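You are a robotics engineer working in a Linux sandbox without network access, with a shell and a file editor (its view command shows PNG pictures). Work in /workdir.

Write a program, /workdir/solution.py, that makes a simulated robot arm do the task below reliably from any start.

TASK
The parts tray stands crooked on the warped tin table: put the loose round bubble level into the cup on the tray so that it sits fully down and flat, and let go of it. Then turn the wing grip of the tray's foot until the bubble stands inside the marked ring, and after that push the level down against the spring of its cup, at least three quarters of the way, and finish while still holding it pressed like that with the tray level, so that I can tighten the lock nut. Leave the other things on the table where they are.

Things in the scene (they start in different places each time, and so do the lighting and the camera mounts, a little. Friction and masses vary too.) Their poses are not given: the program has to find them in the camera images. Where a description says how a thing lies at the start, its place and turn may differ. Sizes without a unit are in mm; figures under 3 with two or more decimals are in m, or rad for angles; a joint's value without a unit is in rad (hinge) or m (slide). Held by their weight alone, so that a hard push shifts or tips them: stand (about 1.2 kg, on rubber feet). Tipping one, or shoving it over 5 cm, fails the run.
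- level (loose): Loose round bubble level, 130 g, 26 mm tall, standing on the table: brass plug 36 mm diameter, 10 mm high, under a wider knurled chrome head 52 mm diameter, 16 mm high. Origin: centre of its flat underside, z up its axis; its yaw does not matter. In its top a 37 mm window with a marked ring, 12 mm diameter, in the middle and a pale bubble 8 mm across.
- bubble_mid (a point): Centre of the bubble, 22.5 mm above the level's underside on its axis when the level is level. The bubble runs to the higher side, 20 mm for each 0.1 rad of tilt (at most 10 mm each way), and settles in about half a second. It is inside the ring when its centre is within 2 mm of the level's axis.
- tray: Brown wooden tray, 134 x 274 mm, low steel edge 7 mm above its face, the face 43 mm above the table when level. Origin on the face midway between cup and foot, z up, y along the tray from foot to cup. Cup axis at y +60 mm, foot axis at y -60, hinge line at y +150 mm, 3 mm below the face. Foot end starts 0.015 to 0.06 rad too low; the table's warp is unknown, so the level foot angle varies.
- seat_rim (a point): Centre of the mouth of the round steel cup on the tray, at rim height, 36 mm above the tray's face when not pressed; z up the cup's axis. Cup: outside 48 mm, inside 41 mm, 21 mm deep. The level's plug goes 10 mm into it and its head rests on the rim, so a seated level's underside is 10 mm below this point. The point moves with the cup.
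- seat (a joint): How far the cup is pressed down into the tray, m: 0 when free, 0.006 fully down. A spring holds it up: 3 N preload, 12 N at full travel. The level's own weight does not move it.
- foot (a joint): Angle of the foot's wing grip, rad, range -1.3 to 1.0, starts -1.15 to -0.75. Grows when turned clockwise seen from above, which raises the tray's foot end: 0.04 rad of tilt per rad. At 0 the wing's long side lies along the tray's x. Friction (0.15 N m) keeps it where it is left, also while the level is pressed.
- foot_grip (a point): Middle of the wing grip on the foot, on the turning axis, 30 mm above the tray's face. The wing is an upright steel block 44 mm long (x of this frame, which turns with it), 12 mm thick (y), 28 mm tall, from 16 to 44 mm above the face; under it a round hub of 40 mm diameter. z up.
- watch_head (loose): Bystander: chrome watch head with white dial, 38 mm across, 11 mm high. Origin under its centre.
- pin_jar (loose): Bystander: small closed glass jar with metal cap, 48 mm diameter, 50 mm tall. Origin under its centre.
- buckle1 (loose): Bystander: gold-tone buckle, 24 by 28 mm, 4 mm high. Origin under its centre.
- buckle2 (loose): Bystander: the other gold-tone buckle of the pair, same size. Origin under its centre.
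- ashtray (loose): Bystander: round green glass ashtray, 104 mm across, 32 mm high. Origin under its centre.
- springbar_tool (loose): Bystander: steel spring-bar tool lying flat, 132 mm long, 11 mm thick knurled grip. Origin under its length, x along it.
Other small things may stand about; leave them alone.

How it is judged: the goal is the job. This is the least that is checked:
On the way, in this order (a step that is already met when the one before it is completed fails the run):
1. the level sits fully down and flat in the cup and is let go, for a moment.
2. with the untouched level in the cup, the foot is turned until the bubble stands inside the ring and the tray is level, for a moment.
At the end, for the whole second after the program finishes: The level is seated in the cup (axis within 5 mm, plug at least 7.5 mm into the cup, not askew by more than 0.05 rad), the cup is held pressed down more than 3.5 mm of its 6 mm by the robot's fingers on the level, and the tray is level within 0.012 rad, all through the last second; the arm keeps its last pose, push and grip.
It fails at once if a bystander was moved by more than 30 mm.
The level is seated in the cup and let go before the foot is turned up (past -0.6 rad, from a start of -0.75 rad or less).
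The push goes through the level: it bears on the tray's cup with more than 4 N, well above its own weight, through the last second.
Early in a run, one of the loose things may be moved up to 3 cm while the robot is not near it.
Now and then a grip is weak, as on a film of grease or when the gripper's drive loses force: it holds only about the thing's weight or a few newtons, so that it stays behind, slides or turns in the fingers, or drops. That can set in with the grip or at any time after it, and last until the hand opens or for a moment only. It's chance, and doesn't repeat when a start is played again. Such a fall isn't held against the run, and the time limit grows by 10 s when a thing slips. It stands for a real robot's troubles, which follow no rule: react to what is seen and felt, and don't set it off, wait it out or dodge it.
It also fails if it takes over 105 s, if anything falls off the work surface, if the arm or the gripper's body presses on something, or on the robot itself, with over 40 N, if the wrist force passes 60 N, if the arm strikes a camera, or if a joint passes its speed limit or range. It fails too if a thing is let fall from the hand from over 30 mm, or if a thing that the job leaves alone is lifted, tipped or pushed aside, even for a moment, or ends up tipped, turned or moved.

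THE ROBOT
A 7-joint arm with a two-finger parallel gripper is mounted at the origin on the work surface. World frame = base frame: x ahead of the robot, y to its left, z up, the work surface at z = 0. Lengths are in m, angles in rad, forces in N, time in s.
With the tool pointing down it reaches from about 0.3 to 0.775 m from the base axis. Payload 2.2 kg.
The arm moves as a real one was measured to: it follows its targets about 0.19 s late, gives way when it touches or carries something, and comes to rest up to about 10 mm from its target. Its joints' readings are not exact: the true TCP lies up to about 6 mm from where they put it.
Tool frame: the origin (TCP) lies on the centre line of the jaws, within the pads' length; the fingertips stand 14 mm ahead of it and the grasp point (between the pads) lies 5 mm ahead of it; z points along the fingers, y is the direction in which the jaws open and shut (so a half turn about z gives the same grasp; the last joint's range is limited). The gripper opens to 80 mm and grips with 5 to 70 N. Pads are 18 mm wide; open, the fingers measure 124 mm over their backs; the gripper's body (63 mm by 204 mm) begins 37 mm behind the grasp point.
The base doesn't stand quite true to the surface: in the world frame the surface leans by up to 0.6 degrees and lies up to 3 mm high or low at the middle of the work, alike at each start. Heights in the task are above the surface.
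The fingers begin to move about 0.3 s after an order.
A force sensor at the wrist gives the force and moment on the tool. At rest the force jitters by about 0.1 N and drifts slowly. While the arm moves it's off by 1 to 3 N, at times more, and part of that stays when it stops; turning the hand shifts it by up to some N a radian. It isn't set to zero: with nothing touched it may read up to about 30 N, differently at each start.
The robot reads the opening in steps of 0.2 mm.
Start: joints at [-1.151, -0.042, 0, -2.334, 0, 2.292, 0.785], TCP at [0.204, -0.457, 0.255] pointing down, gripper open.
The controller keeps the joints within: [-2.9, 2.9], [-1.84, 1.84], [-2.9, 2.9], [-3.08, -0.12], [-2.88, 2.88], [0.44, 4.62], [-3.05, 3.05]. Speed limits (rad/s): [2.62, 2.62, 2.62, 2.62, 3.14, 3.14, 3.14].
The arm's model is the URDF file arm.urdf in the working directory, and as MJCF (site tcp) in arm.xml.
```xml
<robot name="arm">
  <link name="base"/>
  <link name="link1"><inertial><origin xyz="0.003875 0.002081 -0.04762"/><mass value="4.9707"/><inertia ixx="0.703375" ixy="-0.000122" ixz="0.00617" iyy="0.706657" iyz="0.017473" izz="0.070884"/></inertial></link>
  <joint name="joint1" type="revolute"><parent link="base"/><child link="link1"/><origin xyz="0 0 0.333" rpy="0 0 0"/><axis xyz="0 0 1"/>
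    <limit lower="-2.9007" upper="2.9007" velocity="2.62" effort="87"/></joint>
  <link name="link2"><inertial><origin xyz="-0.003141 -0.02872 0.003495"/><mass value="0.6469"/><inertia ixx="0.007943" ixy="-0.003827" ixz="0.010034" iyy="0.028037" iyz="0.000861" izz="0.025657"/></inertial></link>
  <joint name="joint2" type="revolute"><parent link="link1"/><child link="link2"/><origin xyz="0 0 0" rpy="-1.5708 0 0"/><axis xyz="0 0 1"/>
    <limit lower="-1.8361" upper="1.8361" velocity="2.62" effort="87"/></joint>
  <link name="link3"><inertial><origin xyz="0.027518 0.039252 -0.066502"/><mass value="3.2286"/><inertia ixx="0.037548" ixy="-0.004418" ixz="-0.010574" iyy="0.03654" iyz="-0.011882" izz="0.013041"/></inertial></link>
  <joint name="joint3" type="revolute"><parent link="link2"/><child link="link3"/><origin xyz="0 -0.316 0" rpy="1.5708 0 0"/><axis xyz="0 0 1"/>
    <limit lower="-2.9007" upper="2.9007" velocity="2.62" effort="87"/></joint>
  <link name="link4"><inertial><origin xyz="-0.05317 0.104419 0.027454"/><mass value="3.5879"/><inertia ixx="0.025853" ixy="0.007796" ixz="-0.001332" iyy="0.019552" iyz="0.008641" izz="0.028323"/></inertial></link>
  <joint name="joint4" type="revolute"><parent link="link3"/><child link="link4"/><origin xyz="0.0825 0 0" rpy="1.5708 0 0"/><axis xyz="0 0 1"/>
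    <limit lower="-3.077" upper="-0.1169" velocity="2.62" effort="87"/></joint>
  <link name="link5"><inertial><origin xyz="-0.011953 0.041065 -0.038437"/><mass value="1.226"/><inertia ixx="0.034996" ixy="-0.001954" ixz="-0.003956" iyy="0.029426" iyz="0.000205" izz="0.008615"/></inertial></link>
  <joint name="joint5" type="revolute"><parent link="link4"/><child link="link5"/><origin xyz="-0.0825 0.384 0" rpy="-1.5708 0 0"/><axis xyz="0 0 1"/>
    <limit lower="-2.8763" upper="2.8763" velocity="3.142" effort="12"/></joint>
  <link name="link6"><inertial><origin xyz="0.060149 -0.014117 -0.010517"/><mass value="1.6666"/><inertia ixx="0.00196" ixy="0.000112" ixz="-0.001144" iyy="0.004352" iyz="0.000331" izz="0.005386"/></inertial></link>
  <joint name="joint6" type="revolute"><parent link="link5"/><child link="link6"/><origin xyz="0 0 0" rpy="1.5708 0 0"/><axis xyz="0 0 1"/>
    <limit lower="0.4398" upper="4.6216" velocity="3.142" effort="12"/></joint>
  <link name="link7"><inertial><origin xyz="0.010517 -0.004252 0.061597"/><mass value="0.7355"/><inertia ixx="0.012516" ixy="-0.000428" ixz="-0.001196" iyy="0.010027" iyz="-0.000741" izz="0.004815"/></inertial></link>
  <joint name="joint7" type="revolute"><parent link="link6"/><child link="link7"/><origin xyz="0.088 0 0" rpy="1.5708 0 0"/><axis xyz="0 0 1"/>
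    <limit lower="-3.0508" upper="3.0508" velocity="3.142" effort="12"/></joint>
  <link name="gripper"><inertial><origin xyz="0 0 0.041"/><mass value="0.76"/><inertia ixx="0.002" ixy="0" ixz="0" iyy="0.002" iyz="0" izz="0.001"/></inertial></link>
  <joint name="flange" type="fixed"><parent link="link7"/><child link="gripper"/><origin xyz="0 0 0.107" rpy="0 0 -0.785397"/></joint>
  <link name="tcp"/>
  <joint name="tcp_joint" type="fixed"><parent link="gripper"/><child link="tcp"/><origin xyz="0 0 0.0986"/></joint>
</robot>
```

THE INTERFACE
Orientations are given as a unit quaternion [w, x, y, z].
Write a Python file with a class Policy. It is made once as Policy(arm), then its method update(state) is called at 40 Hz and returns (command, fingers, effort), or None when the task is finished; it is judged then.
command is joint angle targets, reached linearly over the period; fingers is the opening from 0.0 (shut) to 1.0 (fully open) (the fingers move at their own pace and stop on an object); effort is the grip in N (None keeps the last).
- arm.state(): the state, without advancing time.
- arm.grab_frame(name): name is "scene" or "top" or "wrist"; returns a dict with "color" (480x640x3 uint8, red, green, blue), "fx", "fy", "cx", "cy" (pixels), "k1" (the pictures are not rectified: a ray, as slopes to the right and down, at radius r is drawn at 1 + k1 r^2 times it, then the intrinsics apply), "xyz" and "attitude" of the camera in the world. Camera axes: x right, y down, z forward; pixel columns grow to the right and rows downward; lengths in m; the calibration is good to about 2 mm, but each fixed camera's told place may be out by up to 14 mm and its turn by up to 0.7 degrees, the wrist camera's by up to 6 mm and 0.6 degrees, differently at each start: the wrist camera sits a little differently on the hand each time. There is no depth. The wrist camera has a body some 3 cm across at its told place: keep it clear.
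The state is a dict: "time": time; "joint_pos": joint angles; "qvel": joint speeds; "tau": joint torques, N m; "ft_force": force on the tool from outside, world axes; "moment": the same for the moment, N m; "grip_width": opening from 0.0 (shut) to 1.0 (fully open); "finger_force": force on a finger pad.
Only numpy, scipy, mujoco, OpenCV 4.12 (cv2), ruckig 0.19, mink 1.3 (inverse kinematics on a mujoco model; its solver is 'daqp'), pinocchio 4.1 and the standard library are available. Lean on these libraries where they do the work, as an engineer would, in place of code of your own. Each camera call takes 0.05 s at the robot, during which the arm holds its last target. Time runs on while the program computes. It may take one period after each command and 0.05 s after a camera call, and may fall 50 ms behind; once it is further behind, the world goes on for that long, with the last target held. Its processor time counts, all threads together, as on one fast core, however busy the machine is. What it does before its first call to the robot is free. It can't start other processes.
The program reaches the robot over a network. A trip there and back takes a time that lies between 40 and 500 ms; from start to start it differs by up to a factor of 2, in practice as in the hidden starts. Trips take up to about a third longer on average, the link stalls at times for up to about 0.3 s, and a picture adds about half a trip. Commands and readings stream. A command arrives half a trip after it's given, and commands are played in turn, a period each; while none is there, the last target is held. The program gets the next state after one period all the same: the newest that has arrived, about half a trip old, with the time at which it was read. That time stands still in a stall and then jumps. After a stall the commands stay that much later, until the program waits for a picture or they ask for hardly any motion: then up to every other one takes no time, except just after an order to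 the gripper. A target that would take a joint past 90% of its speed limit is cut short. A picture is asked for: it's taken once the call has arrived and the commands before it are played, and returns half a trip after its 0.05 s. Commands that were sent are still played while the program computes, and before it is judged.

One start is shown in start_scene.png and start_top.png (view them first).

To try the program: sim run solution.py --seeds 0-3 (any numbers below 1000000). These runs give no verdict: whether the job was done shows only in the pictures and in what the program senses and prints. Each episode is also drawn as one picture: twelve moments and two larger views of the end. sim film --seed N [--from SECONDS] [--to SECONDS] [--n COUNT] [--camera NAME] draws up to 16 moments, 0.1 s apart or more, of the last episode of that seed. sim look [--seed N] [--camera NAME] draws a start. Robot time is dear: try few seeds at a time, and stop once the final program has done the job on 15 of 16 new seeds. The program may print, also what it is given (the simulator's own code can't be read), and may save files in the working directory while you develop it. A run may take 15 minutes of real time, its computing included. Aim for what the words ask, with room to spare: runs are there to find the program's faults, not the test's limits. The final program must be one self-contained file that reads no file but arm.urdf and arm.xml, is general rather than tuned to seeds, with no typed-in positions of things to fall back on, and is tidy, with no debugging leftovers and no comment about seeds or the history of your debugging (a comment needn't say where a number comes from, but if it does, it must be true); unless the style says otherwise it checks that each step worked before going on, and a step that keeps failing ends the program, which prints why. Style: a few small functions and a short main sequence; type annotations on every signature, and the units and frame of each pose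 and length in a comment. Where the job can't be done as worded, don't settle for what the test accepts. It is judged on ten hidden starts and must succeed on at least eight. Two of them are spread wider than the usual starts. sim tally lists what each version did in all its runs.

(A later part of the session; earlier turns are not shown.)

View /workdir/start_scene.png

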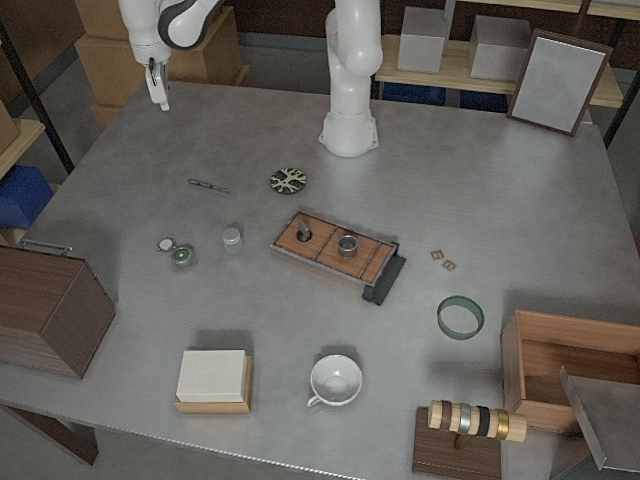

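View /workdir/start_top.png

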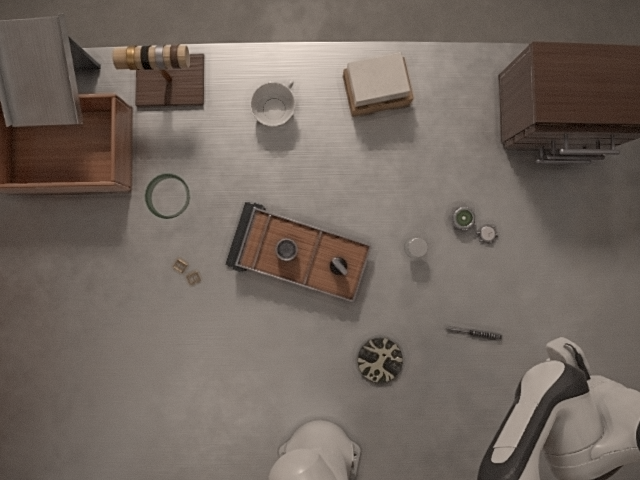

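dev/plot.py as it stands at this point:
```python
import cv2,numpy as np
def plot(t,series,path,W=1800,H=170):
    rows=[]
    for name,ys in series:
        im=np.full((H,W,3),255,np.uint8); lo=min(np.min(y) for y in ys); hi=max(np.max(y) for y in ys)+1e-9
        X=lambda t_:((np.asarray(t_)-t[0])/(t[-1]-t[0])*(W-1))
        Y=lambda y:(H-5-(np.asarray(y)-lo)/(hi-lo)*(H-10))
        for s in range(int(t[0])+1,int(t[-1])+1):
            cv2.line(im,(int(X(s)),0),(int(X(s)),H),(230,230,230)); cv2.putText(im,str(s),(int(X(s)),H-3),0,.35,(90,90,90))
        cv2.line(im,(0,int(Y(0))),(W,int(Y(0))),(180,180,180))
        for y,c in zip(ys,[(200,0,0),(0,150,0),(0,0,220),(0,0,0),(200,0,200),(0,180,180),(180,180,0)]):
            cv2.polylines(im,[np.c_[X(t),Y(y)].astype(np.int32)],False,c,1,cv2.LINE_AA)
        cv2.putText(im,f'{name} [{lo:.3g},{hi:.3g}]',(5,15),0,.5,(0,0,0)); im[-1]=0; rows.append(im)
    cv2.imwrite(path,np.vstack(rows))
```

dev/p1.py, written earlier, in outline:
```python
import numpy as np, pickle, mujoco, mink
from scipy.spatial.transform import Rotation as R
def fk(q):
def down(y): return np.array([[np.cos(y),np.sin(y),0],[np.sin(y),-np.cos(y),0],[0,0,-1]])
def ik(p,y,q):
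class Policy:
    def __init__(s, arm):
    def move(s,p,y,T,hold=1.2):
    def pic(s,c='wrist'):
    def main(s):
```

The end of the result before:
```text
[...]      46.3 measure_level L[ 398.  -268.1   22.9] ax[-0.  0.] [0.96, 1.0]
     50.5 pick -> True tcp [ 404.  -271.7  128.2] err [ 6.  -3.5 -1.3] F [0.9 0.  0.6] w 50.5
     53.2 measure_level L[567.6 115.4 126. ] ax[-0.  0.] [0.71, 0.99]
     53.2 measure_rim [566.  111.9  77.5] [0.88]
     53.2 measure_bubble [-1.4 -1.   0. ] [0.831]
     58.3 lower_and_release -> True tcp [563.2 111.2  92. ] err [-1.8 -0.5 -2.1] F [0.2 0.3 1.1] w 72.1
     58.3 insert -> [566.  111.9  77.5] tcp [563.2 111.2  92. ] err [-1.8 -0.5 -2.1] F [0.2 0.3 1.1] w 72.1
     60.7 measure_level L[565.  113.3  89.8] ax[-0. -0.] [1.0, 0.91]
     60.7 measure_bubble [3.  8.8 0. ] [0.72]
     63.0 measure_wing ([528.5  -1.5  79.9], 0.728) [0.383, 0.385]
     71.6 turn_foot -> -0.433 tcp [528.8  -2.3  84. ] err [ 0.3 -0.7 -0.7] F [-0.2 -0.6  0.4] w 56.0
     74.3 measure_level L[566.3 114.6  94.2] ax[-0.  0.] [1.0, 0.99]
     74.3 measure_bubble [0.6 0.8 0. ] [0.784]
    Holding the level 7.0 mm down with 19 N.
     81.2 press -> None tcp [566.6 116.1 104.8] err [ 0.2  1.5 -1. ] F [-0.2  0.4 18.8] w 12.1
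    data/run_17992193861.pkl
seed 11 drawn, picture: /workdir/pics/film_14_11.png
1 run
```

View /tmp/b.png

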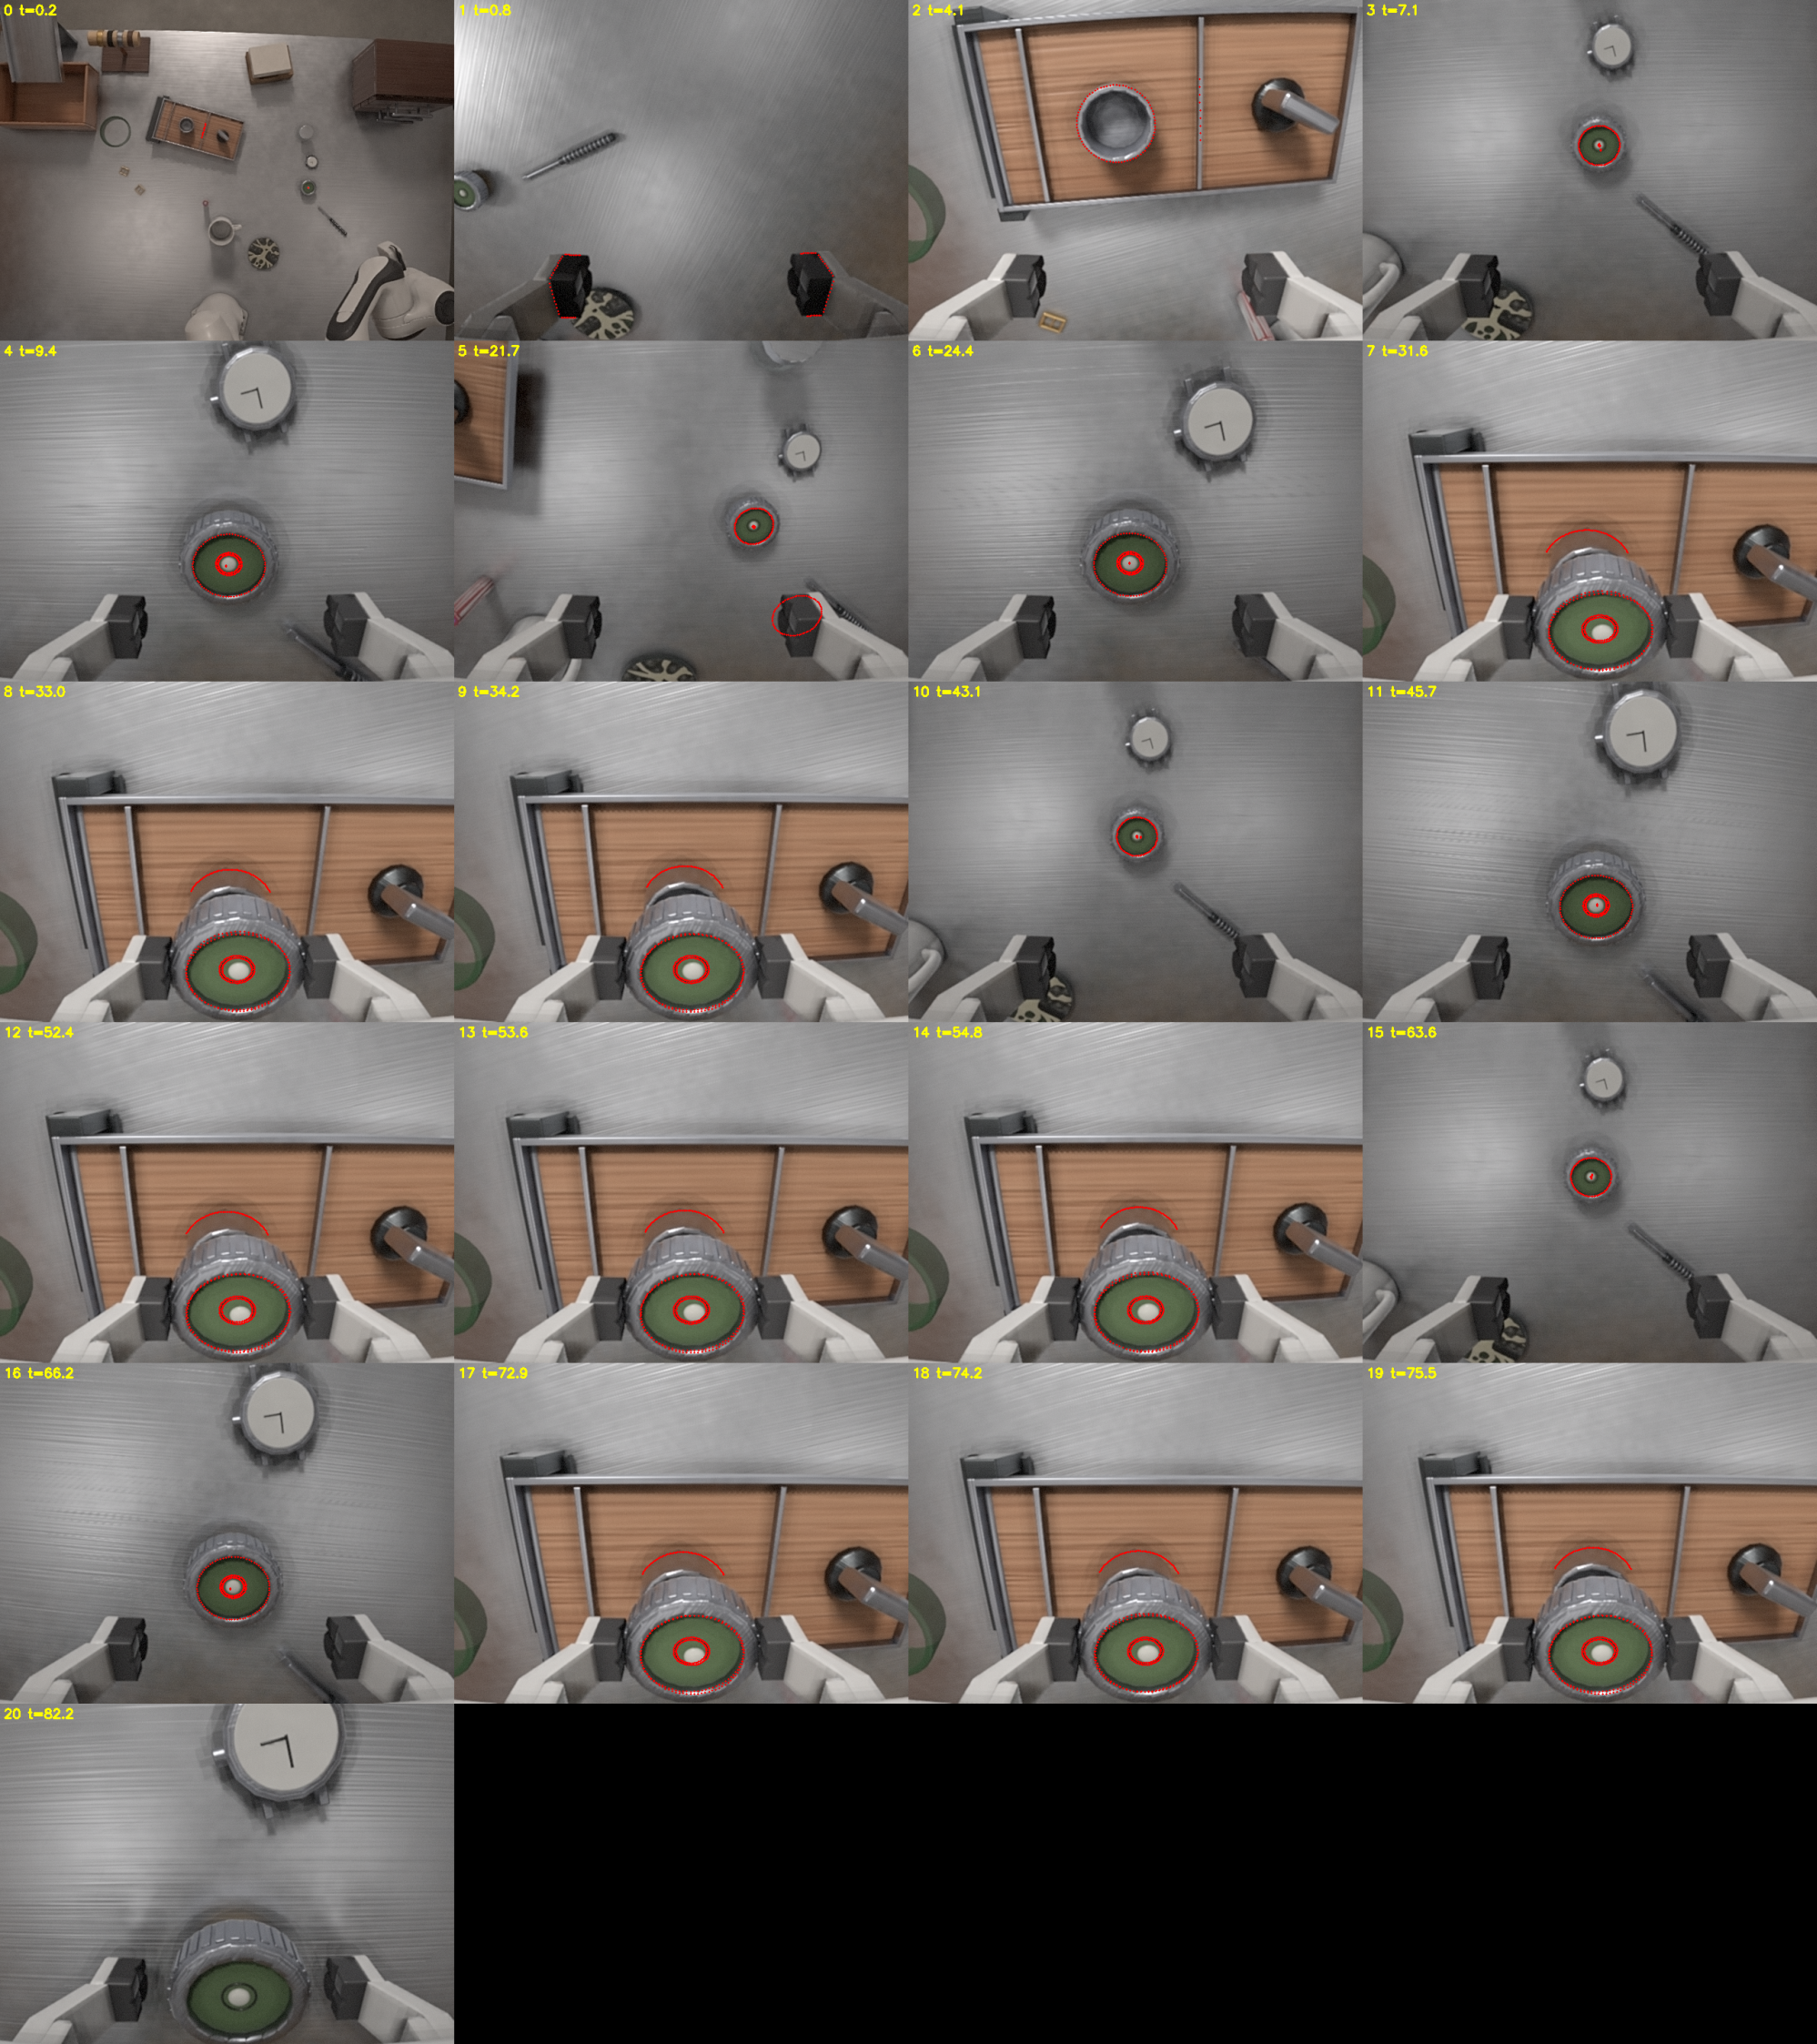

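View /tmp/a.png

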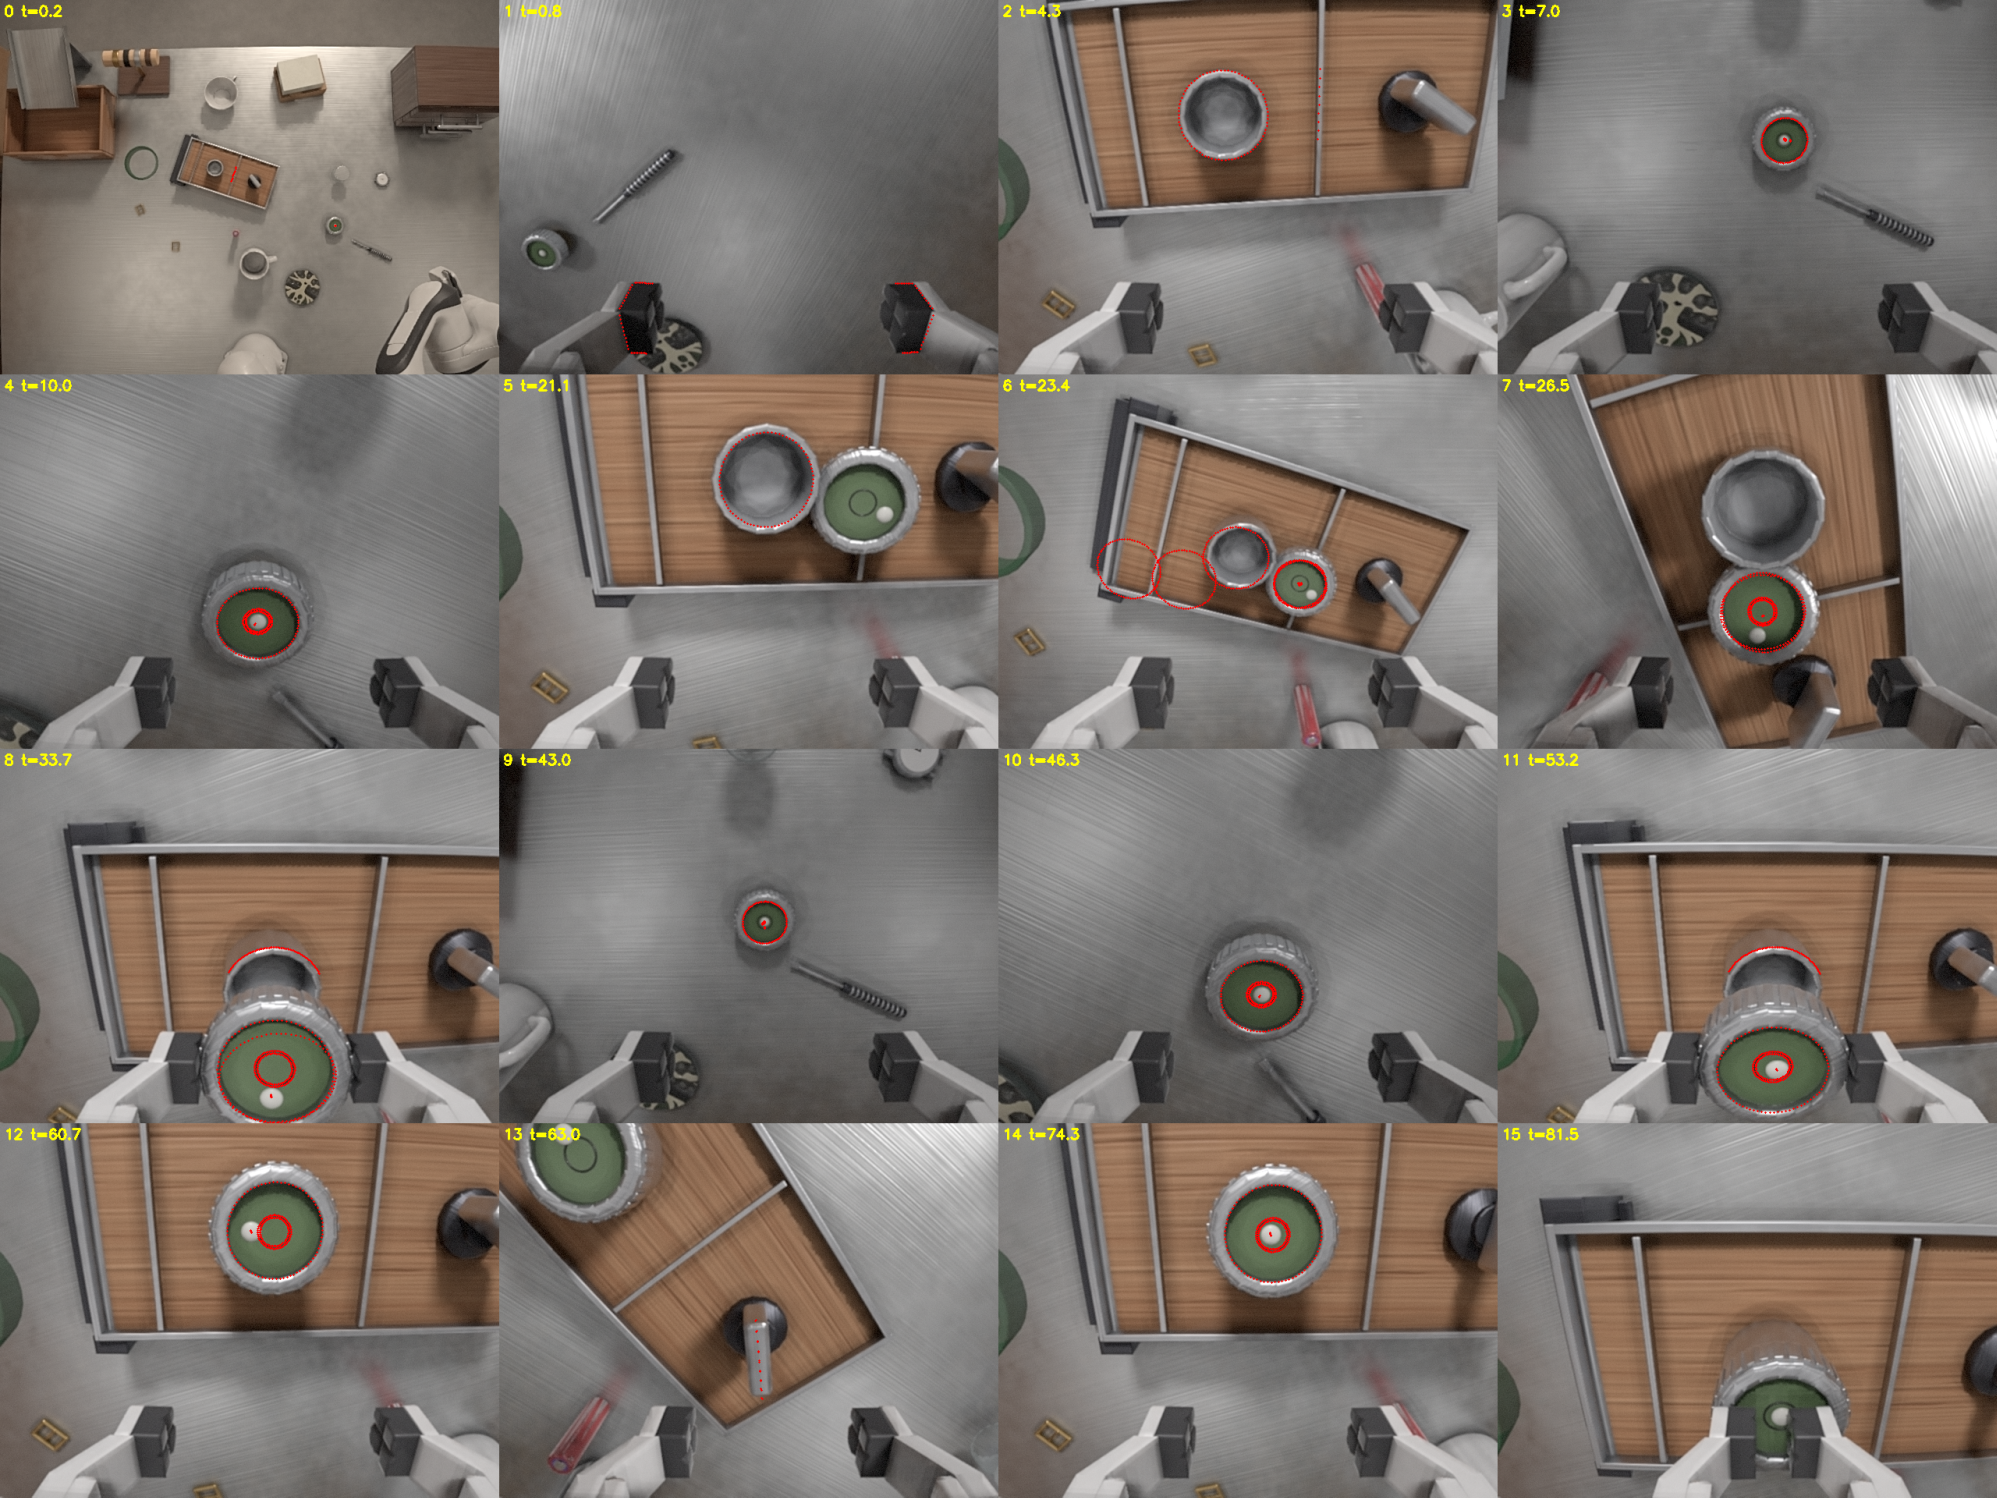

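```bash
cd /workdir; sim film --seed 10 --from 0 --to 30 --n 16 --camera top; cat > dev/t8.py <<'E'
exec(open('dev/t4.py').read().split("for n in")[0])
l,fr,ev=load('run_17992192307')
for i in (2,5,7,12):
    v=FV(fr[i][0]); print(i,find_tray(v,np.array([.61,.06,0]),.05,.002,np.arange(-.5,0,.02)) if i!=5 else '')
v=FV(fr[3][0]);v2=FV(fr[5][0]);v3=FV(fr[10][0])
E
python dev/t8.py; ls -t pics | head -1
```

```text
picture: /workdir/pics/part_0_10.png
2 Tray(rim=array([0.6231, 0.1246, 0.079 ]), yaw=np.float64(-0.21999999999999975), droop=0.0)
5 
7 Tray(rim=array([0.6079, 0.1328, 0.079 ]), yaw=np.float64(-0.19999999999999973), droop=0.0)
12 Tray(rim=array([0.6079, 0.1328, 0.079 ]), yaw=np.float64(-0.19999999999999973), droop=0.0)
part_0_10.png
```

View /workdir/pics/part_0_10.png

```bash
cd /workdir; cat > dev/t9.py <<'E'
import pickle,sys; sys.path.insert(0,'dev')
from plot import *; from p1 import *
l,fr,ev=pickle.load(open('data/run_17992192307.pkl','rb')); l=[x for x in l if x[0]['time']<33]
t=np.array([x[0]['time'] for x in l]); F=np.array([x[0]['ft_force'] for x in l]); P=np.array([fk(x[0]['joint_pos'])[0] for x in l])
plot(t,[('F',list((F-F[0]).T)),('z',[P[:,2]]),('xy',list(P[:,:2].T))],'/tmp/a.png')
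E
python dev/t9.py
```

View /tmp/a.png

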